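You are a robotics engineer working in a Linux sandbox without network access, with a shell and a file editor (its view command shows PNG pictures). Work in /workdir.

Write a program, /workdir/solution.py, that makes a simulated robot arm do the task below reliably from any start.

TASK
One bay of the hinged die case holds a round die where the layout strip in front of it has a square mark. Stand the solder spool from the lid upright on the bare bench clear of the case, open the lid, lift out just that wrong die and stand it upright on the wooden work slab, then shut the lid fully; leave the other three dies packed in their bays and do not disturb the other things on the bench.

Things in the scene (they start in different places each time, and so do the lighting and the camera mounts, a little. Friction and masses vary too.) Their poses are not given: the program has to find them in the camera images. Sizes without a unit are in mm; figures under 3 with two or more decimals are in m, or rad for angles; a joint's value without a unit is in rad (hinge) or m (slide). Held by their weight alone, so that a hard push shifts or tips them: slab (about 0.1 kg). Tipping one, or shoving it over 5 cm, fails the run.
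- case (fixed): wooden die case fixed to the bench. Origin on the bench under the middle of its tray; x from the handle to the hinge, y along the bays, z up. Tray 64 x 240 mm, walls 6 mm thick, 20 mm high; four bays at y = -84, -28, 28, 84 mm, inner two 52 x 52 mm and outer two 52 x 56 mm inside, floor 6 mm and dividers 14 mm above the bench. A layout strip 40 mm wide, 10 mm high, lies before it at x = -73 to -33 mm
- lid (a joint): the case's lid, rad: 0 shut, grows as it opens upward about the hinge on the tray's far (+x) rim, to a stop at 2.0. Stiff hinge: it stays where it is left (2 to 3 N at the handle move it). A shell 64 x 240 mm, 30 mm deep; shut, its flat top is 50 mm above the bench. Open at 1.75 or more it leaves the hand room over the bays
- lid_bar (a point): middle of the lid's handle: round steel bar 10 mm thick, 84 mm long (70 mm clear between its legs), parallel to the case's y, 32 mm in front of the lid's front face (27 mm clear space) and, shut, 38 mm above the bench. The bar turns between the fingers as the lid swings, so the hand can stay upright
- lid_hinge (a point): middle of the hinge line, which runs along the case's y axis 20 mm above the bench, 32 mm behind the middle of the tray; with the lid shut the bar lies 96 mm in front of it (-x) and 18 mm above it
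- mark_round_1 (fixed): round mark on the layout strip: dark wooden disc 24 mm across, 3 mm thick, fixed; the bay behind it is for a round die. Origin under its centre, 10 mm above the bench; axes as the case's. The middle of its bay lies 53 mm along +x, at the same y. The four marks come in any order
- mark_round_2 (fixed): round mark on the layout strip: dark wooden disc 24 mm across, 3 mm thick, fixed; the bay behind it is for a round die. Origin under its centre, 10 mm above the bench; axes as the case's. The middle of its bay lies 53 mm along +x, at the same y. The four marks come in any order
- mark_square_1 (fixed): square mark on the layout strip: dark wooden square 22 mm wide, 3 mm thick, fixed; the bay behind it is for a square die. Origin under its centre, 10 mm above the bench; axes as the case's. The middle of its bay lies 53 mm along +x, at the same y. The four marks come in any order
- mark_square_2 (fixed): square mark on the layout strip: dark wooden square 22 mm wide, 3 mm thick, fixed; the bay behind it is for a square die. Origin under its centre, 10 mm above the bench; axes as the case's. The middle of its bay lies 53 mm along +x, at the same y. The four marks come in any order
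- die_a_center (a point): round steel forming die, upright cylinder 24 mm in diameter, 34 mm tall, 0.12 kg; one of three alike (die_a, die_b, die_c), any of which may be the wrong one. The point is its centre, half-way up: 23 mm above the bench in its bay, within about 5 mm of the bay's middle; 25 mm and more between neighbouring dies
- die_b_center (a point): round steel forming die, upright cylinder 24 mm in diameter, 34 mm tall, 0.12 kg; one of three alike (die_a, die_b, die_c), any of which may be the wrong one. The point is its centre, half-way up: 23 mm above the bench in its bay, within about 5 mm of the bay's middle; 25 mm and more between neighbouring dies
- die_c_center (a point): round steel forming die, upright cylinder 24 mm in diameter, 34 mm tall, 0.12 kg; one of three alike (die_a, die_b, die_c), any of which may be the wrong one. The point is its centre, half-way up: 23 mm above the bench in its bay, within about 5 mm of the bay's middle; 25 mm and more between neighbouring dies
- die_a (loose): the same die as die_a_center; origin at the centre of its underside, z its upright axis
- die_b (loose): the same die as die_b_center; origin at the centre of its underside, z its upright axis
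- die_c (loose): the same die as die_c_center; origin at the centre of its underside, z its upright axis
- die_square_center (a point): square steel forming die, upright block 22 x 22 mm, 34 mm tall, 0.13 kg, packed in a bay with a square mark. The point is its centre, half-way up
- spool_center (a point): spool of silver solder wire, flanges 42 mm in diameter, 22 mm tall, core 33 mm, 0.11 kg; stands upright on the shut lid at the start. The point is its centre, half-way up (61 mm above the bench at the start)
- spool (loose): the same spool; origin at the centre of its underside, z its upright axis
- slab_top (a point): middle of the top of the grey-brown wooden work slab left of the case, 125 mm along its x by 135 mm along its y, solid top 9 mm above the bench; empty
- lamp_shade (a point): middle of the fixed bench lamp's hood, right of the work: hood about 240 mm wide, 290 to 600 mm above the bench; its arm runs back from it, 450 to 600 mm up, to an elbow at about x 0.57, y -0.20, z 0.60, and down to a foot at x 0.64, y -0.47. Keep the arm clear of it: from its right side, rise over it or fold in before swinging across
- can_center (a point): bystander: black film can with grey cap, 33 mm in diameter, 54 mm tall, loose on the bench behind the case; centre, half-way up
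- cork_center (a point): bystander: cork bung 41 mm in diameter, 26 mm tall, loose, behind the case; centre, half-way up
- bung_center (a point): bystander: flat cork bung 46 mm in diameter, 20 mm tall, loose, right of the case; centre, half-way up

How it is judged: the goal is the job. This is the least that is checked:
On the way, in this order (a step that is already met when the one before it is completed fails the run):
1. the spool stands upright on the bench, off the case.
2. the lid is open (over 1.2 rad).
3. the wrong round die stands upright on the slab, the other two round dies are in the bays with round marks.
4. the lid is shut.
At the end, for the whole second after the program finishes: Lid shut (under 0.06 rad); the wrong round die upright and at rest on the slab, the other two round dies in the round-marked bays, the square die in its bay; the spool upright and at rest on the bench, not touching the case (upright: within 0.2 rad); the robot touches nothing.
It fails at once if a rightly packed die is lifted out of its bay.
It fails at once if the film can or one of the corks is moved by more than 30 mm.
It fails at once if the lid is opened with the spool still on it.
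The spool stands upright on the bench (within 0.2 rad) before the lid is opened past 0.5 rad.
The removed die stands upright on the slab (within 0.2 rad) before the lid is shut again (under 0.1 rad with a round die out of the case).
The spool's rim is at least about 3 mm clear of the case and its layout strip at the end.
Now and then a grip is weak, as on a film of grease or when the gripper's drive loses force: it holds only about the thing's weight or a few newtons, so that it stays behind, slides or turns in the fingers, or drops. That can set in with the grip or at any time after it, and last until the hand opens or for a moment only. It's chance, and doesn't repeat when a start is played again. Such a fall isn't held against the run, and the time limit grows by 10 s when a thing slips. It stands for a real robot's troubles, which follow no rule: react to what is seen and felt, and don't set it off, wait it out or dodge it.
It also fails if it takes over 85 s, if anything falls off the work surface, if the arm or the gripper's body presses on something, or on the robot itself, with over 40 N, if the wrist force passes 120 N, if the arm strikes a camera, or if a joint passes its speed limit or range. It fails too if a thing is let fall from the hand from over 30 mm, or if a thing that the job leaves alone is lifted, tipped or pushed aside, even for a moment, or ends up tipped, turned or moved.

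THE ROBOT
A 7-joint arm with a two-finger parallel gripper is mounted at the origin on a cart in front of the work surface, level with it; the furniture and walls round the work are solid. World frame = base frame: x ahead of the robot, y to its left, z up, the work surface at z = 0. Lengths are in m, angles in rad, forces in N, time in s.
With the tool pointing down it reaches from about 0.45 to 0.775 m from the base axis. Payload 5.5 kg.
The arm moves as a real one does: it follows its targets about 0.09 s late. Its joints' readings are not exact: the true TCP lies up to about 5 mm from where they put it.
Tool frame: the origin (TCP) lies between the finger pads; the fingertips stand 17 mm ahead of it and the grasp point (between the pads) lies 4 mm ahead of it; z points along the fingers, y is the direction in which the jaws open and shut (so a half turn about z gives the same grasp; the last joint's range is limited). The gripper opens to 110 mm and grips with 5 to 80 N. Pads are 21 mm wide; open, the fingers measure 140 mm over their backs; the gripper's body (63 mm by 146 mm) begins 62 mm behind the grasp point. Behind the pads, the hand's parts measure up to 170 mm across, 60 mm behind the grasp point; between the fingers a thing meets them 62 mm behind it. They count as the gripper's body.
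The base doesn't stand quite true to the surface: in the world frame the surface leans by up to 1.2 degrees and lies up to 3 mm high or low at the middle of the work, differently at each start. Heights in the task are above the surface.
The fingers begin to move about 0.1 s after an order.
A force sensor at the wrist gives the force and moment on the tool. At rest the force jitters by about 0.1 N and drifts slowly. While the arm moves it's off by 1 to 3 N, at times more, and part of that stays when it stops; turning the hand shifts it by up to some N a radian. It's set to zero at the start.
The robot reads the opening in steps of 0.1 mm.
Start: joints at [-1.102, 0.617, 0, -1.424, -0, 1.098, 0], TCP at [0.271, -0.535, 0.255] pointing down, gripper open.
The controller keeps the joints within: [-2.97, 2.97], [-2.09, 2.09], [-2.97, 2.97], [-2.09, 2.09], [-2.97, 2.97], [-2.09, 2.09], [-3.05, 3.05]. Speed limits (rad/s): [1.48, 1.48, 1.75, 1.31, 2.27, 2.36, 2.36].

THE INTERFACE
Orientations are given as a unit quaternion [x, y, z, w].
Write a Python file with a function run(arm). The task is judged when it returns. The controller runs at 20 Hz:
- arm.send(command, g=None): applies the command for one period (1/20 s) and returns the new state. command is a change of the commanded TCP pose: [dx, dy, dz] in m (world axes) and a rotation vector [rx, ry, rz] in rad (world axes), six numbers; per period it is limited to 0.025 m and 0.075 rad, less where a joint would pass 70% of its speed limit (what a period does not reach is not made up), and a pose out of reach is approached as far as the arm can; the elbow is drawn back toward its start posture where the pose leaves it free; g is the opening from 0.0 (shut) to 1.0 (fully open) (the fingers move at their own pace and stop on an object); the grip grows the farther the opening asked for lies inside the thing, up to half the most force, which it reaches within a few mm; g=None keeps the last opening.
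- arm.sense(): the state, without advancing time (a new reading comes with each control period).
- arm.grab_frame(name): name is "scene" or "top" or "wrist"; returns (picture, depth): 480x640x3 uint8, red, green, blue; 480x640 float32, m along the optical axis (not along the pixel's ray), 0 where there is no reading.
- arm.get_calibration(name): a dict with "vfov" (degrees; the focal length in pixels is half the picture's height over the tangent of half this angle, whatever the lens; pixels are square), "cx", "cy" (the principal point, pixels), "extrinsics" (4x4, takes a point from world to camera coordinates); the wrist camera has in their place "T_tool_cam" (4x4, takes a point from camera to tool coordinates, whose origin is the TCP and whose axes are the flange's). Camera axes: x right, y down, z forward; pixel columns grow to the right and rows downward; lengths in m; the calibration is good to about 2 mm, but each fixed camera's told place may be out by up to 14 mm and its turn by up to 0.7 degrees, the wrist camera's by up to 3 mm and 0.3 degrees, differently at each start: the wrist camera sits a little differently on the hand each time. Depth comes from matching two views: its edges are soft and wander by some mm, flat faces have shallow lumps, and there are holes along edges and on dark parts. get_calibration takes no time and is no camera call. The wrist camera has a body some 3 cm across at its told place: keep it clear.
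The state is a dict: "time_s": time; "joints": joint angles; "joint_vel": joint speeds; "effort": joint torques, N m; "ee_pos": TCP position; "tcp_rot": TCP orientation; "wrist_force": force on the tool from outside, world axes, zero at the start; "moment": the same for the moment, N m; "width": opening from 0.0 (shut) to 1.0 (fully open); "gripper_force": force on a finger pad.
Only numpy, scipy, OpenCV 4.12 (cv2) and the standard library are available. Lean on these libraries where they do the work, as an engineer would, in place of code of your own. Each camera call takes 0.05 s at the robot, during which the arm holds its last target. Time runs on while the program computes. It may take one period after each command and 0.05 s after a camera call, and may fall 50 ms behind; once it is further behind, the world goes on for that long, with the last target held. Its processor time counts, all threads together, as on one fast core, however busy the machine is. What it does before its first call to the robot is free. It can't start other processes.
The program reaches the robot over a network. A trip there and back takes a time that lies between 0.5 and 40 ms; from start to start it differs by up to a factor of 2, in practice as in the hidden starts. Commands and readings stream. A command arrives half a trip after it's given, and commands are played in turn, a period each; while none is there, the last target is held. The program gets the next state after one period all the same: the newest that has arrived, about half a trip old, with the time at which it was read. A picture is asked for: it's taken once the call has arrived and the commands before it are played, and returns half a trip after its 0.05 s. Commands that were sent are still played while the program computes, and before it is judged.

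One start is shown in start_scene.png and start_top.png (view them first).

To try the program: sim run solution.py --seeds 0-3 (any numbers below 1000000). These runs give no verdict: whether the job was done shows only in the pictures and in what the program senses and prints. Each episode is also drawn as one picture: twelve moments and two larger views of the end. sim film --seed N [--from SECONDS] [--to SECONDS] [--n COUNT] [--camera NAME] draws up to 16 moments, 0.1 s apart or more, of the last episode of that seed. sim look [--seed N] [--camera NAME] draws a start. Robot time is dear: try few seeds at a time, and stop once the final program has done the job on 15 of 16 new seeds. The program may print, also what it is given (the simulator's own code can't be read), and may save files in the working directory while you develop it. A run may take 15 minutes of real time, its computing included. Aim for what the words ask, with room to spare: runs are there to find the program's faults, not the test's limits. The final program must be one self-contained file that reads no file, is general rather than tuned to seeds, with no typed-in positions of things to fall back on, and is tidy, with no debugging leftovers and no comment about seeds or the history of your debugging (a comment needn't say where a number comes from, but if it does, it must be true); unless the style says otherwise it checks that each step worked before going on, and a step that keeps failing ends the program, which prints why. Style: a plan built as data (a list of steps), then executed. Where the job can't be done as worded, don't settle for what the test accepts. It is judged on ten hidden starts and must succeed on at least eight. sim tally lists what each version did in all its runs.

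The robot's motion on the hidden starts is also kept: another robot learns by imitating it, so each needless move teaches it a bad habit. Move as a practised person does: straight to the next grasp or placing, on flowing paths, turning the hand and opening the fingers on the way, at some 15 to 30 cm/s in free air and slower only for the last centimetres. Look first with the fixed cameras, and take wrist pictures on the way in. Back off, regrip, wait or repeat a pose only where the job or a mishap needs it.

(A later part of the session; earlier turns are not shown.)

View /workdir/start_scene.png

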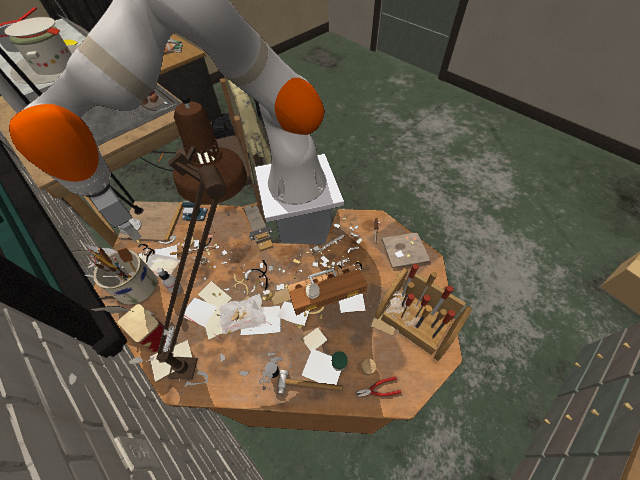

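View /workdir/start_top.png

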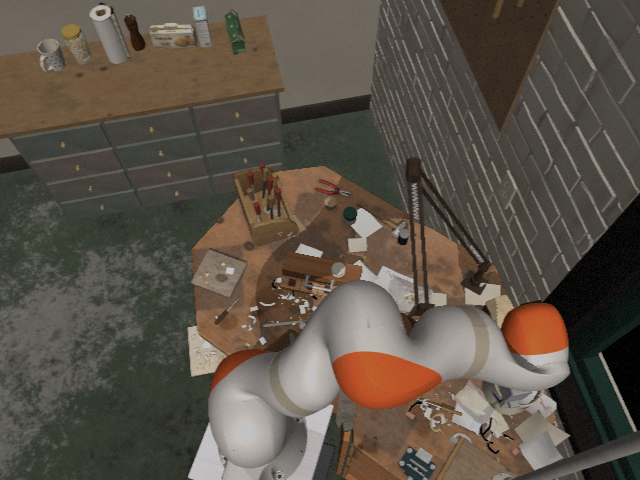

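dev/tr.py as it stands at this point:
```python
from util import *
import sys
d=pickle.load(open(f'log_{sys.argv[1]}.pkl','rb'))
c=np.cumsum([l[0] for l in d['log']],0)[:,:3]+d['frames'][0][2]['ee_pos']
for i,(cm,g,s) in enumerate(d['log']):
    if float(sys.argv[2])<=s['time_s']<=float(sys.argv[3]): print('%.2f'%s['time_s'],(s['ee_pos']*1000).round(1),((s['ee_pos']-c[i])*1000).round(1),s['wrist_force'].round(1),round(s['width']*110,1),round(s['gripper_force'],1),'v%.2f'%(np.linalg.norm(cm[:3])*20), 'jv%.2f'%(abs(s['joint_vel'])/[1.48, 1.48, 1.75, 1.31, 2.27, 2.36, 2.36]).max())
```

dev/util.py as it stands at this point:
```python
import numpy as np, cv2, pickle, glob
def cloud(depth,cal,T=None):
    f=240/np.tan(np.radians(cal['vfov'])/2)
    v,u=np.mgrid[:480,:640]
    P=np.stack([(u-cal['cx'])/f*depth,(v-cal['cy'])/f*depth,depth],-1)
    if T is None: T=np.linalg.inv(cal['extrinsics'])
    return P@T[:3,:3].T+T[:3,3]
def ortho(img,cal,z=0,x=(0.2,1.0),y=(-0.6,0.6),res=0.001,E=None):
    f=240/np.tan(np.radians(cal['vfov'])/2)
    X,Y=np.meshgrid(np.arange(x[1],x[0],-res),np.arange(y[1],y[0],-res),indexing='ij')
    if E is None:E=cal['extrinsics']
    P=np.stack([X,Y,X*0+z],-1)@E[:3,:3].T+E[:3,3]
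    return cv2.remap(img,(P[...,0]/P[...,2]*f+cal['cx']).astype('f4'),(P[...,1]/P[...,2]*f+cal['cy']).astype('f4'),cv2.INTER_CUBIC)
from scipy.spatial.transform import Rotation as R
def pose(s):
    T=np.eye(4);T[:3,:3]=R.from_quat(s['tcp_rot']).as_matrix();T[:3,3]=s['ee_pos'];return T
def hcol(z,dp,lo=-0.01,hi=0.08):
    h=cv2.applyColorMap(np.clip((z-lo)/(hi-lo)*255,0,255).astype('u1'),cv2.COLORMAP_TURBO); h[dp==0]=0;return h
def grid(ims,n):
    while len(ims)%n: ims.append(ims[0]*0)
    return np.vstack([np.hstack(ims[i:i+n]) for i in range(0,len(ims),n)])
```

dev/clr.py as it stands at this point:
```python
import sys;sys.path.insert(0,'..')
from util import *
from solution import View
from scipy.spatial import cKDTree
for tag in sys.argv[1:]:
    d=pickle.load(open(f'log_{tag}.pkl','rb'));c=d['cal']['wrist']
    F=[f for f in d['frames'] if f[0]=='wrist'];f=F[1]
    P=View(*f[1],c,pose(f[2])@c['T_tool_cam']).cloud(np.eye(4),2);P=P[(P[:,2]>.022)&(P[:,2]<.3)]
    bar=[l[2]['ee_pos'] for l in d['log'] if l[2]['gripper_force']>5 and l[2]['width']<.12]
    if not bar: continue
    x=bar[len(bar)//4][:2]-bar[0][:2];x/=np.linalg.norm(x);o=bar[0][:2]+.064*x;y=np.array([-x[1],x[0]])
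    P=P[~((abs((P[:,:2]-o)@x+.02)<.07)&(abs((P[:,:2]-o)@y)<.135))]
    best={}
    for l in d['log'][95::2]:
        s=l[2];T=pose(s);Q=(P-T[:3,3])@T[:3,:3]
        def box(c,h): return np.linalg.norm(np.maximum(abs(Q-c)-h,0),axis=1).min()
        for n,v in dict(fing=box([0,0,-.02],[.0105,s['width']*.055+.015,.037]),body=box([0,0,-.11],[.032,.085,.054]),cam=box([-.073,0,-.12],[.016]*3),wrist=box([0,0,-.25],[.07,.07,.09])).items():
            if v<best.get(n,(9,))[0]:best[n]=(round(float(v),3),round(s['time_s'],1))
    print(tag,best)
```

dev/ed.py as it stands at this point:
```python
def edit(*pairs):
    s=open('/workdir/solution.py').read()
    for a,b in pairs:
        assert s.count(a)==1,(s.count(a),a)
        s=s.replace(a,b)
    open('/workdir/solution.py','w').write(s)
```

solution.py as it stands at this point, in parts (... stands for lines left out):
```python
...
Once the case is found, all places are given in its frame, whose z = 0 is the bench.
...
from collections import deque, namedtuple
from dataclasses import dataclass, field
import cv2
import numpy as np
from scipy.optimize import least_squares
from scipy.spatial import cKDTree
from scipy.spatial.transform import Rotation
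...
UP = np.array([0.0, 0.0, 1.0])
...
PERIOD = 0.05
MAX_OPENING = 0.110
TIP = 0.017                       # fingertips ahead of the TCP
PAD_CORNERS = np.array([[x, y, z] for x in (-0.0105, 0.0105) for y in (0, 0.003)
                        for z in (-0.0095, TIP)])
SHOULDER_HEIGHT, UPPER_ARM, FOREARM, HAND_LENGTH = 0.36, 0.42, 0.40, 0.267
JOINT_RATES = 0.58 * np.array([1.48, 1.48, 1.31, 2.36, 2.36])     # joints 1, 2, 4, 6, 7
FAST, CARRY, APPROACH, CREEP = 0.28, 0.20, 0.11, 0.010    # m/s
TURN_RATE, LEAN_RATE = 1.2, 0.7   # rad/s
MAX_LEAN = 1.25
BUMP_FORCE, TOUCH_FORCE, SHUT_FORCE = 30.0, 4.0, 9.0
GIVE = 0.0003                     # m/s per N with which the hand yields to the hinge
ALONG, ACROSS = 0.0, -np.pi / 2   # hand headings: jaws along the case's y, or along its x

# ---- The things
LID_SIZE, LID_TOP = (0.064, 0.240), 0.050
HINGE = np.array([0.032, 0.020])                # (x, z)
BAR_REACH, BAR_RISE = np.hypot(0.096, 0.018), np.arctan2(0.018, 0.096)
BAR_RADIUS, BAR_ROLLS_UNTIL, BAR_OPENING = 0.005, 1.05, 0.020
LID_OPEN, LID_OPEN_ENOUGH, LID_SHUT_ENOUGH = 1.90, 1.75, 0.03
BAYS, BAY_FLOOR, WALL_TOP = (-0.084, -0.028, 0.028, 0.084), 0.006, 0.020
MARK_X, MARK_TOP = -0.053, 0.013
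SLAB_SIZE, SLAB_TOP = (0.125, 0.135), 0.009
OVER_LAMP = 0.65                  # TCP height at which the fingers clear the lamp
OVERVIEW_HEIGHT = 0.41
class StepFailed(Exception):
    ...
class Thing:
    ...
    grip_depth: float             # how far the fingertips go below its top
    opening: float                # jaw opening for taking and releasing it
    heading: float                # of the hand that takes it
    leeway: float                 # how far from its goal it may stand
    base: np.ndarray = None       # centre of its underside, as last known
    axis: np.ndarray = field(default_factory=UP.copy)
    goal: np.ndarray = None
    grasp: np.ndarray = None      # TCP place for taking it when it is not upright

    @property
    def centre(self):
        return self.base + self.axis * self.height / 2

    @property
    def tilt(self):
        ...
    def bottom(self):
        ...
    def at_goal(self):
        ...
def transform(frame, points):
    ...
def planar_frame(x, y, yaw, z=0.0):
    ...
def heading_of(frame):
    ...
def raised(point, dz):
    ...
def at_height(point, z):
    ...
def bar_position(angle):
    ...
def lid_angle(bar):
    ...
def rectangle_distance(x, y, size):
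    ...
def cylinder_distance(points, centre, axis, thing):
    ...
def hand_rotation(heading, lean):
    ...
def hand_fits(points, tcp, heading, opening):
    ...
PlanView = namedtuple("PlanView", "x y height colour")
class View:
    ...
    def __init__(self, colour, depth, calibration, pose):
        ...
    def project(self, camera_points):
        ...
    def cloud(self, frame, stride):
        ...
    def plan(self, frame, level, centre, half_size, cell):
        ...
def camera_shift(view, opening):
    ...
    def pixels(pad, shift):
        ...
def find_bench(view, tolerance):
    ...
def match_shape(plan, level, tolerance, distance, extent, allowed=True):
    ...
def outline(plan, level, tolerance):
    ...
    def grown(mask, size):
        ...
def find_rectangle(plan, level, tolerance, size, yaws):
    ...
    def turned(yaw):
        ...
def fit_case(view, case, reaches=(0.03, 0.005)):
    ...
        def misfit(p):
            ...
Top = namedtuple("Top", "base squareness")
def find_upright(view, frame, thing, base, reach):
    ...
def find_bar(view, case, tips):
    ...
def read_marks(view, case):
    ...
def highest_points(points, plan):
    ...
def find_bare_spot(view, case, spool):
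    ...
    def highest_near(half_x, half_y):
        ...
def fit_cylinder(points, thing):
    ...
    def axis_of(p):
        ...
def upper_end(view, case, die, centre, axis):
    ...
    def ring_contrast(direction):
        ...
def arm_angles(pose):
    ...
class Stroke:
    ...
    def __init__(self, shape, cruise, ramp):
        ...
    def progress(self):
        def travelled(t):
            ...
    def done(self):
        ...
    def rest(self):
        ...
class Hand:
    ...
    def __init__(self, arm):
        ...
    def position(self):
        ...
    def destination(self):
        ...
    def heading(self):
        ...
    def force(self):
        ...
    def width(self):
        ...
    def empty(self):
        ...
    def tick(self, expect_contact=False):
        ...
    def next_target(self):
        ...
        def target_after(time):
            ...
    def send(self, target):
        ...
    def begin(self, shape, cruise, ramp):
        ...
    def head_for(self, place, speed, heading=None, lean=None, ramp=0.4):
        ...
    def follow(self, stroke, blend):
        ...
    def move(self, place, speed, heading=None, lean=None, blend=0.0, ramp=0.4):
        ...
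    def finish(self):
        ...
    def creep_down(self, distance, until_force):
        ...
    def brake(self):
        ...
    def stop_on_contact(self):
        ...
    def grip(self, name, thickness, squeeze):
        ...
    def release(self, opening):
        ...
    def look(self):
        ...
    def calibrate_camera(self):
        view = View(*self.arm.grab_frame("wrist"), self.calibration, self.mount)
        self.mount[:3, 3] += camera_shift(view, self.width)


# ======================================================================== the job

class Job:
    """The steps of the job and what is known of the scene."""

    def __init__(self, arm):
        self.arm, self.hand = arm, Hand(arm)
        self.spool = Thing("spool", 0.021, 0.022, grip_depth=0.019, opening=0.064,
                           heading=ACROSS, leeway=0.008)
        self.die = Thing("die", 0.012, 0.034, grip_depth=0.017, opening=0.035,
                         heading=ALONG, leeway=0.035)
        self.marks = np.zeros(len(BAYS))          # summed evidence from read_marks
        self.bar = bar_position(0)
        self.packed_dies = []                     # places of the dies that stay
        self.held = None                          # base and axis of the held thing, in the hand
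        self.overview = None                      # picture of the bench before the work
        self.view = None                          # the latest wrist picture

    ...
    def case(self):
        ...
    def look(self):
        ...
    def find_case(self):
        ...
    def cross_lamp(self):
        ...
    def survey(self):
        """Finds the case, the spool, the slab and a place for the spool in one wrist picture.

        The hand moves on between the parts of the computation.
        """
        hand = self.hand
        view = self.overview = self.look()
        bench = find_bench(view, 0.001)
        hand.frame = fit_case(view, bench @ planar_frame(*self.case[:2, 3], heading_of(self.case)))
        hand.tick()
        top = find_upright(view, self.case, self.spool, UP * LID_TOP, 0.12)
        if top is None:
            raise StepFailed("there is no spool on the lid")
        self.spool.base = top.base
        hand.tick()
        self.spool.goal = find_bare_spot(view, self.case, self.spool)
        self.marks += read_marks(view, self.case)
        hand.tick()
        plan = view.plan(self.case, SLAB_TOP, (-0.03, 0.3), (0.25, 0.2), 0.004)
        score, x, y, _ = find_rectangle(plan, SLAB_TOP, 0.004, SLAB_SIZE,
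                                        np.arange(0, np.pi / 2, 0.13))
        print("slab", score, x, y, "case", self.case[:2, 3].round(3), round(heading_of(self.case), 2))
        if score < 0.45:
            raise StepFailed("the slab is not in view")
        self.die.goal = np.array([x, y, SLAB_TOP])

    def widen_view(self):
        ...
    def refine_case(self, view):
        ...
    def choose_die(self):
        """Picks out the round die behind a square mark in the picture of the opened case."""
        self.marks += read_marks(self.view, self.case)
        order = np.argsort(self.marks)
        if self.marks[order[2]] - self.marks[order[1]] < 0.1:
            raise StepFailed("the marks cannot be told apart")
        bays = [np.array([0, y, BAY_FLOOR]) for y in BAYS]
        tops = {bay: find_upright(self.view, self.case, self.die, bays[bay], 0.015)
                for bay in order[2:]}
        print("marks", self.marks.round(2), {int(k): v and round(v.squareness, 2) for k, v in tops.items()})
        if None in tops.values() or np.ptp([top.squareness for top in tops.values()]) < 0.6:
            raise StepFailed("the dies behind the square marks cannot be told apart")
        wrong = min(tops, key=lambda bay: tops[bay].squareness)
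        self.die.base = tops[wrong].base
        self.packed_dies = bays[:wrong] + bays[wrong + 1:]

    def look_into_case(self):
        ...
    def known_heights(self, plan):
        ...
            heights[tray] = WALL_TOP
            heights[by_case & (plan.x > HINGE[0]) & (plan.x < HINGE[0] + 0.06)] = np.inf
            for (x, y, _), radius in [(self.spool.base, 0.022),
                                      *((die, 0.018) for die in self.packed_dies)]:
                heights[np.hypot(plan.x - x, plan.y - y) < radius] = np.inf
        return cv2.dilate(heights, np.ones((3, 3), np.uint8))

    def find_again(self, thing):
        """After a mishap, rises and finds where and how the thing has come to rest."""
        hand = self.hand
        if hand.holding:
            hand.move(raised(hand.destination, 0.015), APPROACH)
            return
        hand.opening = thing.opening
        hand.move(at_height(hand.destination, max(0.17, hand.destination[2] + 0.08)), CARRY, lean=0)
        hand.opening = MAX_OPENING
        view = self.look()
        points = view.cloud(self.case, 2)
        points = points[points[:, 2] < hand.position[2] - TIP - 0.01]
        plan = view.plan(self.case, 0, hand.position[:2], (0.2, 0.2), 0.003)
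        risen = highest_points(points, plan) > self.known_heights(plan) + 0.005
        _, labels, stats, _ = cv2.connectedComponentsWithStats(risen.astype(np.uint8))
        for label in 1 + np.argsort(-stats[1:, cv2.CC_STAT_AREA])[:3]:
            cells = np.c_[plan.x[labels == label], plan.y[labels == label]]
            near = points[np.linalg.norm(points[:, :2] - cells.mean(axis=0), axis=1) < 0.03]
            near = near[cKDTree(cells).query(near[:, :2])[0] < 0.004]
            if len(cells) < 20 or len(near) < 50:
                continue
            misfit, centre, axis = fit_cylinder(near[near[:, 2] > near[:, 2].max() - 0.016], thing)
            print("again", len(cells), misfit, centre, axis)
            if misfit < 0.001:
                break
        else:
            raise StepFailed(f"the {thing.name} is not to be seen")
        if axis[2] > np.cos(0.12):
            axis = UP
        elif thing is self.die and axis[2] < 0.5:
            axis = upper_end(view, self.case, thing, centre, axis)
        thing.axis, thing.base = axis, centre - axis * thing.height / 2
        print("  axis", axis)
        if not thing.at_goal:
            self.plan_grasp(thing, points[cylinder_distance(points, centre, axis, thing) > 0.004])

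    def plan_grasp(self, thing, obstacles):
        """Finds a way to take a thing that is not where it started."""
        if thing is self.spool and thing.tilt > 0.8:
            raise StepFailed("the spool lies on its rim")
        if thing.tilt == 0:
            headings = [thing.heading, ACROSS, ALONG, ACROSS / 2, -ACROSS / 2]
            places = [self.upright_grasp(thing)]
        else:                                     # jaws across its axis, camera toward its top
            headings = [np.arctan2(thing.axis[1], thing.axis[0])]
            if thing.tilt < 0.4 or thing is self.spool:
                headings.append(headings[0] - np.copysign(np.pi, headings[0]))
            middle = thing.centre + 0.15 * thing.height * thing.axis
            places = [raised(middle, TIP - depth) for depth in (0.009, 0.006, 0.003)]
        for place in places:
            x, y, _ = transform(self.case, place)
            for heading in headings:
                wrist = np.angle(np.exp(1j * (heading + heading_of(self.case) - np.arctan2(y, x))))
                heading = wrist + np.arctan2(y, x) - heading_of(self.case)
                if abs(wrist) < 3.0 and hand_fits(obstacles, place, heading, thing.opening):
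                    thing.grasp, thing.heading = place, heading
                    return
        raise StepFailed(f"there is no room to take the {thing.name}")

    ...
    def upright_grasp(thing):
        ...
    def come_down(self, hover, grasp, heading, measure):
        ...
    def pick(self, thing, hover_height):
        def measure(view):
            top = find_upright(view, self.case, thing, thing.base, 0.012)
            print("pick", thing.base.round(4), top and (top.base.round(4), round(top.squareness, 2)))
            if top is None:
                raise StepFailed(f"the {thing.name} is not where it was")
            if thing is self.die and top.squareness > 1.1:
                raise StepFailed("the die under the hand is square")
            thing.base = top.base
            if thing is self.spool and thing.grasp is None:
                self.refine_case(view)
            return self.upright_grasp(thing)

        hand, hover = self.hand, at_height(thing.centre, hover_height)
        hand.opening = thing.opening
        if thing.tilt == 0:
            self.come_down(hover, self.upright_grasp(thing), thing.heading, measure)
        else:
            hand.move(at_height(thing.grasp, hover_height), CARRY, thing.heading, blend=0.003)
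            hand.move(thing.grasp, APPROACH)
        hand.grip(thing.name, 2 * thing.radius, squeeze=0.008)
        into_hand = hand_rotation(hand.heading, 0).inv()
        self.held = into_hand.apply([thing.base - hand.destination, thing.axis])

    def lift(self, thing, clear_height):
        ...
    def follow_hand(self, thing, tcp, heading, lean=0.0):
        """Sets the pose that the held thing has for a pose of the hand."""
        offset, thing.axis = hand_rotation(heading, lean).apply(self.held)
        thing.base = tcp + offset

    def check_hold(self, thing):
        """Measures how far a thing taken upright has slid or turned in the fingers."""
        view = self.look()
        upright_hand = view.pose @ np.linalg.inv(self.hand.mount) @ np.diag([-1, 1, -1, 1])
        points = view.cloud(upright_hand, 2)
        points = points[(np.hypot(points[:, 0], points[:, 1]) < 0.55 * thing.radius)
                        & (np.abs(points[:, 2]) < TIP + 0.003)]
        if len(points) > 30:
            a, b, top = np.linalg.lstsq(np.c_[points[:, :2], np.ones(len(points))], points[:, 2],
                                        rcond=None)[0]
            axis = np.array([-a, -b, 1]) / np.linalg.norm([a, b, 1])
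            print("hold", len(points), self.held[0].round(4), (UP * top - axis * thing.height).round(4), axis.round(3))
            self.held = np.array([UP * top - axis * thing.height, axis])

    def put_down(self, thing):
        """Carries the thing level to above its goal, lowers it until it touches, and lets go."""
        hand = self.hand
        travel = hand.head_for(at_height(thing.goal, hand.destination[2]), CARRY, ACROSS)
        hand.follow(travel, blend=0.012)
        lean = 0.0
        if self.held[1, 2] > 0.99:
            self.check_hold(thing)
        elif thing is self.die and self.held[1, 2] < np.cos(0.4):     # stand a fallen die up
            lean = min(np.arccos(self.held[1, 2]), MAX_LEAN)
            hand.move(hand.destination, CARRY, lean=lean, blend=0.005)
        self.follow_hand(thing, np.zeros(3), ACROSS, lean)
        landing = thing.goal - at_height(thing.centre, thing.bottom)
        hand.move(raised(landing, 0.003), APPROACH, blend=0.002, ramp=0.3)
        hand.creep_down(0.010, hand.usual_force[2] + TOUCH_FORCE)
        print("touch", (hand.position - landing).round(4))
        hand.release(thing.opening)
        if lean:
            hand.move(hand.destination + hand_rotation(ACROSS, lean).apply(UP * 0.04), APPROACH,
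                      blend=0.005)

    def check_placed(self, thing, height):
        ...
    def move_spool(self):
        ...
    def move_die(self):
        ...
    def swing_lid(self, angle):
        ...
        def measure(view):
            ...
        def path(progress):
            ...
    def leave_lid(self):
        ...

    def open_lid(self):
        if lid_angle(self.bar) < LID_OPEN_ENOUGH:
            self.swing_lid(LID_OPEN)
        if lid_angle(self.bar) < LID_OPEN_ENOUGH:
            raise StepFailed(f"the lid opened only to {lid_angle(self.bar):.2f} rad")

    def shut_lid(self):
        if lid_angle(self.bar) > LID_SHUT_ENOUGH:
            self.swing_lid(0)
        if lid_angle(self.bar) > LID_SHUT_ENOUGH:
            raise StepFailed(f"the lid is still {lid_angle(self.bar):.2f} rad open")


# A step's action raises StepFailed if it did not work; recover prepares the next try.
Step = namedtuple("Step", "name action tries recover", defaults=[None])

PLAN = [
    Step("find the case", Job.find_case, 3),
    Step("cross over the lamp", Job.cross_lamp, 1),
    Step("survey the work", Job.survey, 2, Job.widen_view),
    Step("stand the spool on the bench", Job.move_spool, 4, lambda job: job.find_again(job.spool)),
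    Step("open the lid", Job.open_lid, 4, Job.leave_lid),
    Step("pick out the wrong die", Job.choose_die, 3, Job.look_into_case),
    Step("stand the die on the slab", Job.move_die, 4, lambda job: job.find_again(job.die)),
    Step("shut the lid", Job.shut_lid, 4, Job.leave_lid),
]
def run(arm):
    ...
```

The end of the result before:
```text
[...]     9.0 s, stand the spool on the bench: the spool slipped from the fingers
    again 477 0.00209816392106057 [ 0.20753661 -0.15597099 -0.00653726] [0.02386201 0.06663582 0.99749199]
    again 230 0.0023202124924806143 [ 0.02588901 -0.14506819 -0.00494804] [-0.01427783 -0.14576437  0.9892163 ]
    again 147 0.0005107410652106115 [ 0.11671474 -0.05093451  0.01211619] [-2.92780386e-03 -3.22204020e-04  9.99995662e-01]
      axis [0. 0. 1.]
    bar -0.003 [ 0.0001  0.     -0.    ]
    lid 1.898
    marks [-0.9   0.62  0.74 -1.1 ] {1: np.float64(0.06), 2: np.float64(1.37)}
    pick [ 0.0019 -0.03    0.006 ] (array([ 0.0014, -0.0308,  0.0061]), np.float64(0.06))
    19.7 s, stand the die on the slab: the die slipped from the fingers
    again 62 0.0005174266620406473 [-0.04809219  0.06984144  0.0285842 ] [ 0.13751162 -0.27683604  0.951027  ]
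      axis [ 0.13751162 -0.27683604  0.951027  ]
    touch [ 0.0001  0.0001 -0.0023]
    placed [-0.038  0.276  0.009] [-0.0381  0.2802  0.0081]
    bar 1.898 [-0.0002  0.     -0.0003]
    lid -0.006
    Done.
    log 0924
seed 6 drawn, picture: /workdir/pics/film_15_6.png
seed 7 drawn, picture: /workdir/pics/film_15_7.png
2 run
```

```bash
cd /workdir/dev; python3 tr.py 3552 16.3 17.9; cd ..; sim film --seed 6 --from 23 --to 38 --n 16 --camera scene; cd dev; python3 - <<'E'
from util import *
d=pickle.load(open('log_5056.pkl','rb'));F=[f for f in d['frames'] if f[0]=='wrist']
for i,f in enumerate(F):print(i,f[2]['time_s'])
J=np.array([l[2]['joints'] for l in d['log']]);print(J.min(0),J.max(0))
cv2.imwrite('w.png',grid([F[i][1][0][...,::-1] for i in (-4,-3,-2,-1)],2))
E
python3 clr.py 5056
```

View /workdir/dev/w.png

```text
16.31 [466.1  12.6  41.5] [-0.1 -0.   1.1] [ 1.4 -0.2 -0.9] 20.0 0.0 v0.00 jv0.03
16.36 [466.1  12.6  40.8] [-0.1 -0.   0.4] [ 1.3 -0.2 -0.4] 20.0 0.0 v0.00 jv0.01
16.41 [466.1  12.6  40.5] [-0.1 -0.   0.1] [ 1.2 -0.3 -0.2] 20.0 0.0 v0.00 jv0.00
16.46 [466.1  12.6  40.4] [-0.1  0.   0. ] [ 1.5 -0.2 -0.2] 20.0 0.0 v0.00 jv0.00
16.51 [466.1  12.6  40.4] [-0. -0. -0.] [ 1.6 -0.1 -0.1] 13.7 0.0 v0.00 jv0.00
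16.56 [466.2  12.6  40.4] [-0. -0. -0.] [ 1.7 -0.3 -0.2] 10.6 0.0 v0.00 jv0.00
16.61 [466.4  12.6  40.4] [0.2 0.  0. ] [ 3.7  0.2 -2.7] 9.6 9.8 v0.00 jv0.00
16.66 [466.4  12.6  40.4] [0.2 0.  0. ] [ 4.2  0.3 -2.2] 9.4 18.3 v0.00 jv0.00
16.71 [466.4  12.6  40.4] [ 0.2  0.  -0. ] [ 4.4  0.5 -2.6] 9.4 19.3 v0.00 jv0.00
16.76 [466.4  12.6  40.4] [ 0.1  0.  -0.4] [ 4.3  0.3 -3.9] 9.4 19.5 v0.01 jv0.00
16.81 [466.4  12.6  40.7] [-0.1 -0.  -1.3] [ 4.3  0.  -4.2] 9.4 19.5 v0.02 jv0.01
16.86 [466.6  12.6  41.5] [-0.4 -0.  -2.6] [ 4.7  0.3 -5. ] 9.4 19.5 v0.04 jv0.03
16.91 [466.9  12.6  43. ] [-0.8 -0.  -4.3] [ 5.2  0.8 -6.6] 9.4 19.5 v0.07 jv0.06
16.96 [467.4  12.7  45.5] [-1.5 -0.1 -6.2] [ 5.1  1.  -7.3] 9.4 19.5 v0.09 jv0.08
17.01 [468.3  12.8  49.1] [-2.3 -0.1 -8.1] [ 4.9  1.7 -6.7] 9.4 19.5 v0.11 jv0.11
17.06 [469.7  12.9  53.8] [-3.4 -0.2 -9.6] [ 3.4  1.4 -7.4] 9.4 19.5 v0.13 jv0.13
17.11 [471.6  13.   59.3] [ -4.6  -0.3 -10.8] [ 1.8  2.1 -6.2] 9.4 19.4 v0.15 jv0.14
17.16 [474.   13.2  65.6] [ -5.9  -0.5 -11.4] [-1.  -0.5 -2.5] 12.7 1.2 v0.16 jv0.16
17.21 [477.3  13.5  72.2] [ -6.9  -0.7 -11.3] [-1.8  0.7 -2.9] 13.8 1.4 v0.16 jv0.17
17.26 [481.   13.9  78.8] [ -7.8  -0.7 -11. ] [-5.2  1.1  1. ] 14.3 3.1 v0.16 jv0.18
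17.31 [485.1  14.4  85.1] [ -8.8  -0.8 -10.5] [-9.9  0.9  4.4] 14.4 5.1 v0.16 jv0.20
17.36 [489.6  14.9  91.2] [-9.7 -0.9 -9.9] [-14.4   1.7   8.5] 14.6 7.3 v0.15 jv0.23
17.41 [494.5  15.5  96.9] [-10.6  -1.   -9.3] [-18.1   2.4  13.3] 14.6 9.2 v0.15 jv0.25
17.46 [498.9  16.  102.2] [-12.2  -1.2  -8.7] [-42.8  -0.6  39.6] 11.3 21.4 v0.15 jv0.26
17.51 [503.2  16.6 106.6] [4.3 0.6 4.4] [-38.1  -0.   60.3] 10.2 24.4 v0.30 jv0.08
17.56 [502.3  16.4 105.6] [3.4 0.3 3.3] [-5.5 -1.1 16.5] 9.6 11.5 v0.00 jv0.18
17.61 [499.8  16.1 103.5] [1.  0.1 1.2] [-9.6 -2.  13. ] 9.4 18.3 v0.00 jv0.09
17.66 [499.1  16.  102.6] [ 0.3 -0.   0.4] [ 0.2 -0.1 -0.7] 15.6 0.0 v0.00 jv0.03
17.71 [498.9  16.1 102.4] [0.1 0.  0.1] [ 0.9  0.  -0.6] 18.4 0.0 v0.00 jv0.01
17.76 [498.9  16.  102.3] [ 0.  -0.  -0.2] [ 1.2 -0.1 -0.6] 19.4 0.0 v0.00 jv0.00
17.81 [498.8  16.  102.4] [-0.   0.  -1.3] [ 0.9  0.1 -1. ] 19.7 0.0 v0.03 jv0.01
17.86 [498.8  16.  103.2] [-0.1  0.1 -3.6] [ 1.  -0.4 -2.1] 19.9 0.0 v0.06 jv0.03
picture: /workdir/pics/part_0_6.png
0 0.125
1 4.775
2 5.9917
3 8.5
4 9.6667
5 10.4333
6 12.65
7 14.4583
8 15.575
9 19.1833
10 20.85
11 25.1083
12 37.975
13 39.5833
14 43.5917
[-1.10201844  0.15357261 -0.60487882 -1.94735215 -0.34934785  0.45211006
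 -1.11335762] [ 1.19171488  1.49973346  0.37614096 -0.80896049  0.51062484  1.97144861
  2.42716591]
5056 {'fing': (0.004, 35.6), 'body': (0.007, 35.3), 'cam': (0.038, 31.3), 'wrist': (0.045, 30.7)}
```

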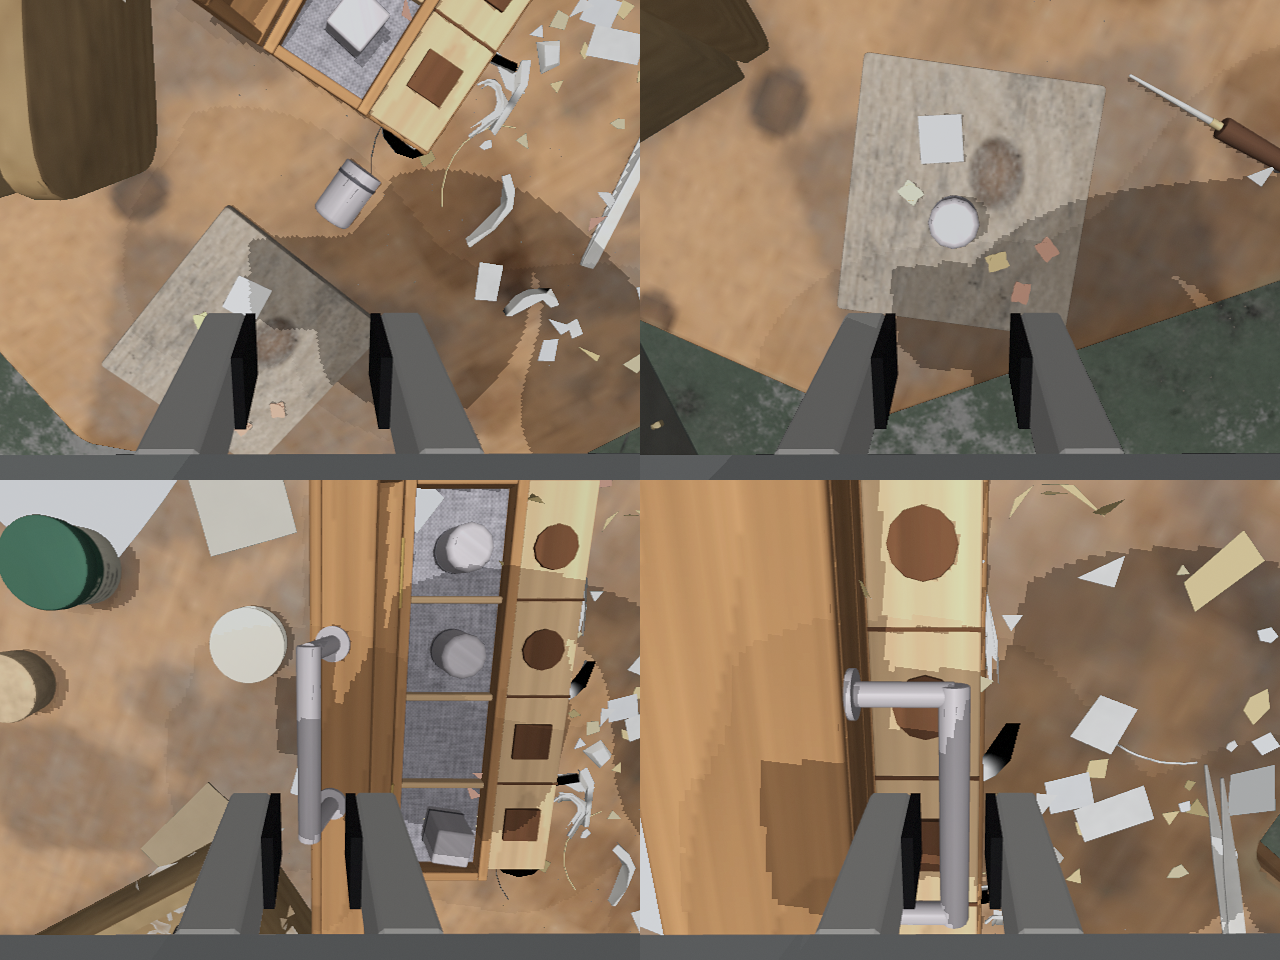

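```bash
cd /workdir/dev; python3 - <<'E'
import re
from ed import edit
s=open('../solution.py').read()
s=re.sub(r'(?m)^ +print\("(slab|marks|again|  axis|pick|hold|touch|placed|bar|lid)".*\n','',s)
open('../solution.py','w').write(s)
a=s.index('    def find_again');b=s.index('    def plan_grasp')
edit((s[a:b],'''    def find_stray(self, thing, points):
        """Centre and axis of the nearest new object among the points that has the thing's shape."""
        middle = self.hand.position[:2]
        plan = self.view.plan(self.case, 0, middle, (0.2, 0.2), 0.003)
        risen = highest_points(points, plan) > np.maximum(self.known_heights(plan) + 0.005, 0.017)
        count, labels = cv2.connectedComponents(risen.astype(np.uint8))
        blobs = [np.c_[plan.x[labels == n], plan.y[labels == n]] for n in range(1, count)]
        for cells in sorted((blob for blob in blobs if len(blob) >= 20),
                            key=lambda blob: np.linalg.norm(blob.mean(axis=0) - middle))[:4]:
            near = points[cKDTree(cells).query(points[:, :2], distance_upper_bound=0.004)[0] < 1]
            misfit, centre, axis = fit_cylinder(near[near[:, 2] > near[:, 2].max() - 0.016], thing)
            if misfit < 0.001:
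                return centre, axis
        raise StepFailed(f"the {thing.name} is not to be seen")

    def find_again(self, thing):
        """After a mishap, rises and finds where and how the thing has come to rest."""
        hand = self.hand
        if hand.holding:
            hand.move(raised(hand.destination, 0.015), APPROACH)
            return
        hand.opening = thing.opening
        hand.move(at_height(hand.destination, max(0.17, hand.destination[2] + 0.06)), CARRY, lean=0)
        points = self.look().cloud(self.case, 2)
        points = points[points[:, 2] < hand.position[2] - TIP - 0.01]
        centre, axis = self.find_stray(thing, points)
        if axis[2] > np.cos(0.12):
            axis = UP
        elif thing is self.die and axis[2] < 0.5:
            axis = upper_end(self.view, self.case, thing, centre, axis)
        thing.axis, thing.base = axis, centre - axis * thing.height / 2
        if not thing.at_goal:
            self.plan_grasp(thing, points[cylinder_distance(points, centre, axis, thing) > 0.004])

'''),
('''        lean = 0.0
        if self.held[1, 2] > 0.99:
            self.check_hold(thing)
        elif thing is self.die and self.held[1, 2] < np.cos(0.4):     # stand a fallen die up
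            lean = min(np.arccos(self.held[1, 2]), MAX_LEAN)
            hand.move(hand.destination, CARRY, lean=lean, blend=0.005)
''','''        if self.held.axis[2] > 0.99:
            self.check_hold(thing)
        lean, askew = 0.0, np.arctan2(self.held.axis[0], self.held.axis[2])
        if thing is self.die and abs(askew) > 0.3:        # lean the hand to stand the die up
            lean = np.clip(askew, *LEAN_RANGE)
            hand.move(hand.destination, CARRY, lean=lean, blend=0.005)
'''),
("MAX_LEAN = 1.25","LEAN_RANGE = (-0.5, 1.25)         # within which the hand and its camera clear the bench"),
("self.held = into_hand.apply([thing.base - hand.destination, thing.axis])","self.held = Hold(*into_hand.apply([thing.base - hand.destination, thing.axis]))"),
("self.held = np.array([UP * top - axis * thing.height, axis])","self.held = Hold(UP * top - axis * thing.height, axis)"),
("apply(self.held)","apply(np.array(self.held))"),
("class Job:\n",'''Hold = namedtuple("Hold", "base axis")            # of a held thing, from the upright hand's TCP


class Job:
'''),
("        self.held = None                          # base and axis of the held thing, in the hand\n","        self.held = None\n"),
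("# TCP place for taking it when it is not upright","# TCP place for taking it, planned after a mishap"),
("leeway=0.008","leeway=0.012"),("leeway=0.035","leeway=0.028"),
("0.20, 0.11, 0.010","0.20, 0.15, 0.010"),("TURN_RATE, LEAN_RATE = 1.2,","TURN_RATE, LEAN_RATE = 1.35,"),
("        self.die.goal = np.array([x, y, SLAB_TOP])\n","        self.die.goal = np.array([x - 0.015, y, SLAB_TOP])    # leaves the hand room behind the slab\n"),
('''        self.packed_dies = bays[:wrong] + bays[wrong + 1:]
''','''        self.packed_dies = bays[:wrong] + bays[wrong + 1:]
        print(f"The wrong die is in bay {wrong + 1} from the right.")
'''),
('''    def shut_lid(self):
''','''    def shut_lid(self):
        x, y, _ = self.hand.destination
        if y > LID_SIZE[1] / 2:                   # curve in from the slab, clear of what is behind
            self.hand.opening = BAR_OPENING
            self.hand.move([x, 0, self.bar[2] + 0.072], FAST, blend=0.13)
'''),
)
E
sed -n '/^class Job/,$p' ../solution.py; awk 'length>100' ../solution.py
python3 - <<'E'
import sys;sys.path.insert(0,'..')
from util import *
from solution import *
for f in glob.glob('log_*.pkl'):
    d=pickle.load(open(f,'rb'));c=d['cal']['wrist'];fr=d['frames'][1][1]
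    print(f,(camera_shift(View(*fr,c,c['T_tool_cam']),.11)*1e3).round(1),fr[0][380,40].max(),fr[0][380,600].max(),fr[0][370,115].max(),fr[0][370,505].max())
E
```

```text
class Job:
    """The steps of the job and what is known of the scene."""

    def __init__(self, arm):
        self.arm, self.hand = arm, Hand(arm)
        self.spool = Thing("spool", 0.021, 0.022, grip_depth=0.019, opening=0.064,
                           heading=ACROSS, leeway=0.012)
        self.die = Thing("die", 0.012, 0.034, grip_depth=0.017, opening=0.035,
                         heading=ALONG, leeway=0.028)
        self.marks = np.zeros(len(BAYS))          # summed evidence from read_marks
        self.bar = bar_position(0)
        self.packed_dies = []                     # places of the dies that stay
        self.held = None
        self.overview = None                      # picture of the bench before the work
        self.view = None                          # the latest wrist picture

    @property
    def case(self):
        return self.hand.frame

    def look(self):
        self.view = self.hand.look()
        return self.view

    # ---- Finding things

    def find_case(self):
        """Finds the case roughly with the scene camera."""
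        calibration = self.arm.get_calibration("scene")
        view = View(*self.arm.grab_frame("scene"), calibration,
                    np.linalg.inv(calibration["extrinsics"]))
        bench = find_bench(view, 0.003)
        plan = view.plan(bench, LID_TOP, (0.6, 0.05), (0.3, 0.4), 0.004)
        score, x, y, yaw = find_rectangle(plan, LID_TOP, 0.012, LID_SIZE, np.arange(-1, 1, 0.06))
        if score < 0.55:
            raise StepFailed("the scene camera does not see the case")
        self.hand.calibrate_camera()
        self.hand.frame = planar_frame(x, y, yaw)

    def cross_lamp(self):
        """Rises beside the lamp, crosses above it and starts down toward the case."""
        hand, to_case = self.hand, np.linalg.inv(self.case)
        start = hand.state["ee_pos"]
        top = at_height(start * 0.9, OVER_LAMP)
        hand.move(transform(to_case, top), FAST, blend=0.12, ramp=0.6)
        hand.move([-0.02, 0.03, OVER_LAMP], FAST, ACROSS, blend=0.10, ramp=0.6)
        hand.move([0, 0.05, OVERVIEW_HEIGHT - 0.09], FAST, blend=0.09, ramp=0.6)

    def survey(self):
        """Finds the case, the spool, the slab and a place for the spool in one wrist picture.

        The hand moves on between the parts of the computation.
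        """
        hand = self.hand
        view = self.overview = self.look()
        bench = find_bench(view, 0.001)
        hand.frame = fit_case(view, bench @ planar_frame(*self.case[:2, 3], heading_of(self.case)))
        hand.tick()
        top = find_upright(view, self.case, self.spool, UP * LID_TOP, 0.12)
        if top is None:
            raise StepFailed("there is no spool on the lid")
        self.spool.base = top.base
        hand.tick()
        self.spool.goal = find_bare_spot(view, self.case, self.spool)
        self.marks += read_marks(view, self.case)
        hand.tick()
        plan = view.plan(self.case, SLAB_TOP, (-0.03, 0.3), (0.25, 0.2), 0.004)
        score, x, y, _ = find_rectangle(plan, SLAB_TOP, 0.004, SLAB_SIZE,
                                        np.arange(0, np.pi / 2, 0.13))
        if score < 0.45:
            raise StepFailed("the slab is not in view")
        self.die.goal = np.array([x - 0.015, y, SLAB_TOP])    # leaves the hand room behind the slab

    def widen_view(self):
        self.hand.move([0, 0.07, OVERVIEW_HEIGHT + 0.05], CARRY)

    def refine_case(self, view):
        """Corrects the case's frame from a close picture of the spool on the lid."""
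        spool = transform(self.case, self.spool.base)
        level = self.case @ planar_frame(0, 0, 0, self.spool.base[2] - LID_TOP)
        self.hand.frame = fit_case(view, level, reaches=(0.006,))
        self.spool.base = transform(np.linalg.inv(self.case), spool)
        self.marks += read_marks(view, self.case)

    def choose_die(self):
        """Picks out the round die behind a square mark in the picture of the opened case."""
        self.marks += read_marks(self.view, self.case)
        order = np.argsort(self.marks)
        if self.marks[order[2]] - self.marks[order[1]] < 0.1:
            raise StepFailed("the marks cannot be told apart")
        bays = [np.array([0, y, BAY_FLOOR]) for y in BAYS]
        tops = {bay: find_upright(self.view, self.case, self.die, bays[bay], 0.015)
                for bay in order[2:]}
        if None in tops.values() or np.ptp([top.squareness for top in tops.values()]) < 0.6:
            raise StepFailed("the dies behind the square marks cannot be told apart")
        wrong = min(tops, key=lambda bay: tops[bay].squareness)
        self.die.base = tops[wrong].base
        self.packed_dies = bays[:wrong] + bays[wrong + 1:]
        print(f"The wrong die is in bay {wrong + 1} from the right.")

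    def look_into_case(self):
        self.hand.opening = MAX_OPENING / 2
        self.hand.move([0, 0, 0.14], CARRY, ALONG)
        self.look()

    def known_heights(self, plan):
        """How high the bench's contents stand at each cell, leaving out the thing being moved."""
        points = self.overview.cloud(self.case, 2)
        heights = highest_points(points[points[:, 2] < OVERVIEW_HEIGHT - 0.1], plan)
        tray = rectangle_distance(plan.x, plan.y, LID_SIZE) < 0.004
        heights[tray] = LID_TOP
        if self.packed_dies:
            by_case = np.abs(plan.y) < LID_SIZE[1] / 2 + 0.004
            heights[by_case & (plan.x < 0) & (plan.x > -0.075)] = MARK_TOP
            heights[tray] = WALL_TOP
            heights[by_case & (plan.x > HINGE[0]) & (plan.x < HINGE[0] + 0.06)] = np.inf
            for (x, y, _), radius in [(self.spool.base, 0.022),
                                      *((die, 0.018) for die in self.packed_dies)]:
                heights[np.hypot(plan.x - x, plan.y - y) < radius] = np.inf
        return cv2.dilate(heights, np.ones((3, 3), np.uint8))

    def find_stray(self, thing, points):
        """Centre and axis of the nearest new object among the points that has the thing's shape."""
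        middle = self.hand.position[:2]
        plan = self.view.plan(self.case, 0, middle, (0.2, 0.2), 0.003)
        risen = highest_points(points, plan) > np.maximum(self.known_heights(plan) + 0.005, 0.017)
        count, labels = cv2.connectedComponents(risen.astype(np.uint8))
        blobs = [np.c_[plan.x[labels == n], plan.y[labels == n]] for n in range(1, count)]
        for cells in sorted((blob for blob in blobs if len(blob) >= 20),
                            key=lambda blob: np.linalg.norm(blob.mean(axis=0) - middle))[:4]:
            near = points[cKDTree(cells).query(points[:, :2], distance_upper_bound=0.004)[0] < 1]
            misfit, centre, axis = fit_cylinder(near[near[:, 2] > near[:, 2].max() - 0.016], thing)
            if misfit < 0.001:
                return centre, axis
        raise StepFailed(f"the {thing.name} is not to be seen")

    def find_again(self, thing):
        """After a mishap, rises and finds where and how the thing has come to rest."""
        hand = self.hand
        if hand.holding:
            hand.move(raised(hand.destination, 0.015), APPROACH)
            return
        hand.opening = thing.opening
        hand.move(at_height(hand.destination, max(0.17, hand.destination[2] + 0.06)), CARRY, lean=0)
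        points = self.look().cloud(self.case, 2)
        points = points[points[:, 2] < hand.position[2] - TIP - 0.01]
        centre, axis = self.find_stray(thing, points)
        if axis[2] > np.cos(0.12):
            axis = UP
        elif thing is self.die and axis[2] < 0.5:
            axis = upper_end(self.view, self.case, thing, centre, axis)
        thing.axis, thing.base = axis, centre - axis * thing.height / 2
        if not thing.at_goal:
            self.plan_grasp(thing, points[cylinder_distance(points, centre, axis, thing) > 0.004])

    def plan_grasp(self, thing, obstacles):
        """Finds a way to take a thing that is not where it started."""
        if thing is self.spool and thing.tilt > 0.8:
            raise StepFailed("the spool lies on its rim")
        if thing.tilt == 0:
            headings = [thing.heading, ACROSS, ALONG, ACROSS / 2, -ACROSS / 2]
            places = [self.upright_grasp(thing)]
        else:                                     # jaws across its axis, camera toward its top
            headings = [np.arctan2(thing.axis[1], thing.axis[0])]
            if thing.tilt < 0.4 or thing is self.spool:
                headings.append(headings[0] - np.copysign(np.pi, headings[0]))
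            middle = thing.centre + 0.15 * thing.height * thing.axis
            places = [raised(middle, TIP - depth) for depth in (0.009, 0.006, 0.003)]
        for place in places:
            x, y, _ = transform(self.case, place)
            for heading in headings:
                wrist = np.angle(np.exp(1j * (heading + heading_of(self.case) - np.arctan2(y, x))))
                heading = wrist + np.arctan2(y, x) - heading_of(self.case)
                if abs(wrist) < 3.0 and hand_fits(obstacles, place, heading, thing.opening):
                    thing.grasp, thing.heading = place, heading
                    return
        raise StepFailed(f"there is no room to take the {thing.name}")

    # ---- Moving things

    @staticmethod
    def upright_grasp(thing):
        return raised(thing.base, thing.height - thing.grip_depth + TIP)

    def come_down(self, hover, grasp, heading, measure):
        """Goes by way of hover down to grasp, which measure(view) corrects on the way down."""
        hand = self.hand
        travel = hand.head_for(hover, FAST, heading)
        hand.follow(travel, blend=0.02)
        hand.head_for(grasp, APPROACH)
        hand.follow(travel, blend=0.002)
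        hand.head_for(measure(self.look()), APPROACH, ramp=0.15)
        hand.finish()

    def pick(self, thing, hover_height):
        def measure(view):
            top = find_upright(view, self.case, thing, thing.base, 0.012)
            if top is None:
                raise StepFailed(f"the {thing.name} is not where it was")
            if thing is self.die and top.squareness > 1.1:
                raise StepFailed("the die under the hand is square")
            thing.base = top.base
            if thing is self.spool and thing.grasp is None:
                self.refine_case(view)
            return self.upright_grasp(thing)

        hand, hover = self.hand, at_height(thing.centre, hover_height)
        hand.opening = thing.opening
        if thing.tilt == 0:
            self.come_down(hover, self.upright_grasp(thing), thing.heading, measure)
        else:
            hand.move(at_height(thing.grasp, hover_height), CARRY, thing.heading, blend=0.003)
            hand.move(thing.grasp, APPROACH)
        hand.grip(thing.name, 2 * thing.radius, squeeze=0.008)
        into_hand = hand_rotation(hand.heading, 0).inv()
        self.held = Hold(*into_hand.apply([thing.base - hand.destination, thing.axis]))

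    def lift(self, thing, clear_height):
        """Lifts the thing straight up until its lowest point is at a height."""
        self.follow_hand(thing, self.hand.destination, self.hand.heading)
        rise = max(clear_height - thing.bottom, thing.grip_depth + 0.009)
        self.hand.move(raised(self.hand.destination, rise), CARRY, blend=0.008, ramp=0.25)

    def follow_hand(self, thing, tcp, heading, lean=0.0):
        """Sets the pose that the held thing has for a pose of the hand."""
        offset, thing.axis = hand_rotation(heading, lean).apply(np.array(self.held))
        thing.base = tcp + offset

    def check_hold(self, thing):
        """Measures how far a thing taken upright has slid or turned in the fingers."""
        view = self.look()
        upright_hand = view.pose @ np.linalg.inv(self.hand.mount) @ np.diag([-1, 1, -1, 1])
        points = view.cloud(upright_hand, 2)
        points = points[(np.hypot(points[:, 0], points[:, 1]) < 0.55 * thing.radius)
                        & (np.abs(points[:, 2]) < TIP + 0.003)]
        if len(points) > 30:
            a, b, top = np.linalg.lstsq(np.c_[points[:, :2], np.ones(len(points))], points[:, 2],
                                        rcond=None)[0]
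            axis = np.array([-a, -b, 1]) / np.linalg.norm([a, b, 1])
            self.held = Hold(UP * top - axis * thing.height, axis)

    def put_down(self, thing):
        """Carries the thing level to above its goal, lowers it until it touches, and lets go."""
        hand = self.hand
        travel = hand.head_for(at_height(thing.goal, hand.destination[2]), CARRY, ACROSS)
        hand.follow(travel, blend=0.012)
        if self.held.axis[2] > 0.99:
            self.check_hold(thing)
        lean, askew = 0.0, np.arctan2(self.held.axis[0], self.held.axis[2])
        if thing is self.die and abs(askew) > 0.3:        # lean the hand to stand the die up
            lean = np.clip(askew, *LEAN_RANGE)
            hand.move(hand.destination, CARRY, lean=lean, blend=0.005)
        self.follow_hand(thing, np.zeros(3), ACROSS, lean)
        landing = thing.goal - at_height(thing.centre, thing.bottom)
        hand.move(raised(landing, 0.003), APPROACH, blend=0.002, ramp=0.3)
        hand.creep_down(0.010, hand.usual_force[2] + TOUCH_FORCE)
        hand.release(thing.opening)
        if lean:
            hand.move(hand.destination + hand_rotation(ACROSS, lean).apply(UP * 0.04), APPROACH,
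                      blend=0.005)

    def check_placed(self, thing, height):
        """Rises off the thing and looks on the way whether it stands where it should."""
        self.hand.move(at_height(self.hand.destination, height), CARRY, lean=0, blend=0.015)
        top = find_upright(self.look(), self.case, thing, thing.goal, 0.02)
        if top is not None:
            thing.base, thing.axis = top.base, UP
        if top is None or not thing.at_goal:
            raise StepFailed(f"the {thing.name} does not stand where it was put")

    def move_spool(self):
        hand, spool = self.hand, self.spool
        if not hand.holding:
            if spool.at_goal:
                return
            self.pick(spool, 0.15)
            self.lift(spool, LID_TOP + 0.028 if spool.base[0] < HINGE[0] + spool.radius else 0)
        self.put_down(spool)
        self.check_placed(spool, 0.11)

    def move_die(self):
        hand, die = self.hand, self.die
        if not hand.holding:
            if die.at_goal:
                return
            self.pick(die, 0.135)
            self.lift(die, WALL_TOP + 0.016)
        x, y, z = hand.destination
        if x > MARK_X + 0.01 and y < BAYS[-1] - 0.02:     # round the other dies, not over them
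            hand.move([MARK_X, y, z], CARRY, blend=0.025, ramp=0.3)
        self.put_down(die)
        self.check_placed(die, 0.15)

    # ---- The lid

    def swing_lid(self, angle):
        """Takes the handle, swings the lid to an angle, lets go and looks where the lid is."""
        def measure(view):
            self.bar = find_bar(view, self.case, hand.position[2] - TIP)
            self.marks += read_marks(view, self.case)
            return raised(self.bar, 0.003)

        hand = self.hand
        hand.opening = BAR_OPENING
        self.come_down(raised(self.bar, 0.072), raised(self.bar, 0.003), ACROSS, measure)
        free = hand.force
        hand.grip("handle", 2 * BAR_RADIUS, squeeze=0.001)
        start, to_world = lid_angle(self.bar), self.case[:3, :3]
        sweep = angle - start

        def path(progress):
            # Until the lid is well up, the turning bar rolls down the pad that lifts it.
            roll = BAR_RADIUS * np.clip(progress * sweep, 0, max(BAR_ROLLS_UNTIL - start, 0))
            moved = bar_position(start + progress * sweep) - bar_position(start)
            return np.r_[to_world @ raised(moved, roll), 0, 0]

        arc = hand.begin(path, abs(sweep) * BAR_REACH / 0.15, 0.5)
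        while not arc.done and (angle > 0 or np.linalg.norm(arc.rest) > 0.002):
            hand.tick()
            slope = lid_angle(hand.position) + BAR_RISE
            for way in np.array([[-np.cos(slope), 0, np.sin(slope)], [0, 1, 0]]) @ to_world.T:
                strain = (hand.force - free) @ way
                hand.end[:3] += way * (strain - np.clip(strain, -3, 3)) * GIVE * PERIOD
        if angle == 0:
            hand.creep_down(0.007, free[2] + SHUT_FORCE)
        self.leave_lid()

    def leave_lid(self):
        hand = self.hand
        hand.release(BAR_OPENING)
        hand.move(raised(hand.destination, 0.05), CARRY, blend=0.010, ramp=0.3)
        self.bar = find_bar(self.look(), self.case, hand.position[2] - TIP)

    def open_lid(self):
        if lid_angle(self.bar) < LID_OPEN_ENOUGH:
            self.swing_lid(LID_OPEN)
        if lid_angle(self.bar) < LID_OPEN_ENOUGH:
            raise StepFailed(f"the lid opened only to {lid_angle(self.bar):.2f} rad")

    def shut_lid(self):
        x, y, _ = self.hand.destination
        if y > LID_SIZE[1] / 2:                   # curve in from the slab, clear of what is behind
            self.hand.opening = BAR_OPENING
            self.hand.move([x, 0, self.bar[2] + 0.072], FAST, blend=0.13)
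        if lid_angle(self.bar) > LID_SHUT_ENOUGH:
            self.swing_lid(0)
        if lid_angle(self.bar) > LID_SHUT_ENOUGH:
            raise StepFailed(f"the lid is still {lid_angle(self.bar):.2f} rad open")


# A step's action raises StepFailed if it did not work; recover prepares the next try.
Step = namedtuple("Step", "name action tries recover", defaults=[None])

PLAN = [
    Step("find the case", Job.find_case, 3),
    Step("cross over the lamp", Job.cross_lamp, 1),
    Step("survey the work", Job.survey, 2, Job.widen_view),
    Step("stand the spool on the bench", Job.move_spool, 4, lambda job: job.find_again(job.spool)),
    Step("open the lid", Job.open_lid, 4, Job.leave_lid),
    Step("pick out the wrong die", Job.choose_die, 3, Job.look_into_case),
    Step("stand the die on the slab", Job.move_die, 4, lambda job: job.find_again(job.die)),
    Step("shut the lid", Job.shut_lid, 4, Job.leave_lid),
]


def run(arm):
    job = Job(arm)
    for step in PLAN:
        for attempt in range(step.tries):
            try:
                if attempt and step.recover:
                    step.recover(job)
                step.action(job)
                break
            except StepFailed as failure:
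                job.hand.brake()
                print(f"{job.hand.state['time_s']:.1f} s, {step.name}: {failure}")
        else:
            print(f"Stopped: could not {step.name}.")
            return
    job.hand.finish()
    print("Done.")
log_3552.pkl [ 2.2  1.4 -0.7] 86 87 8 8
log_9446.pkl [-1.3 -1.3  0.8] 113 170 16 40
log_8703.pkl [-2.2  1.3  0.3] 98 127 15 15
log_1455.pkl [-1.8  1.7  1.3] 114 115 19 19
log_0924.pkl [0.  0.  1.4] 85 86 13 12
log_7758.pkl [-0.1  0.9  1.5] 106 105 17 16
log_8966.pkl [ 0.7  0.7 -1.3] 96 99 24 27
log_5056.pkl [-0.2  1.7  2.9] 88 86 12 5
```

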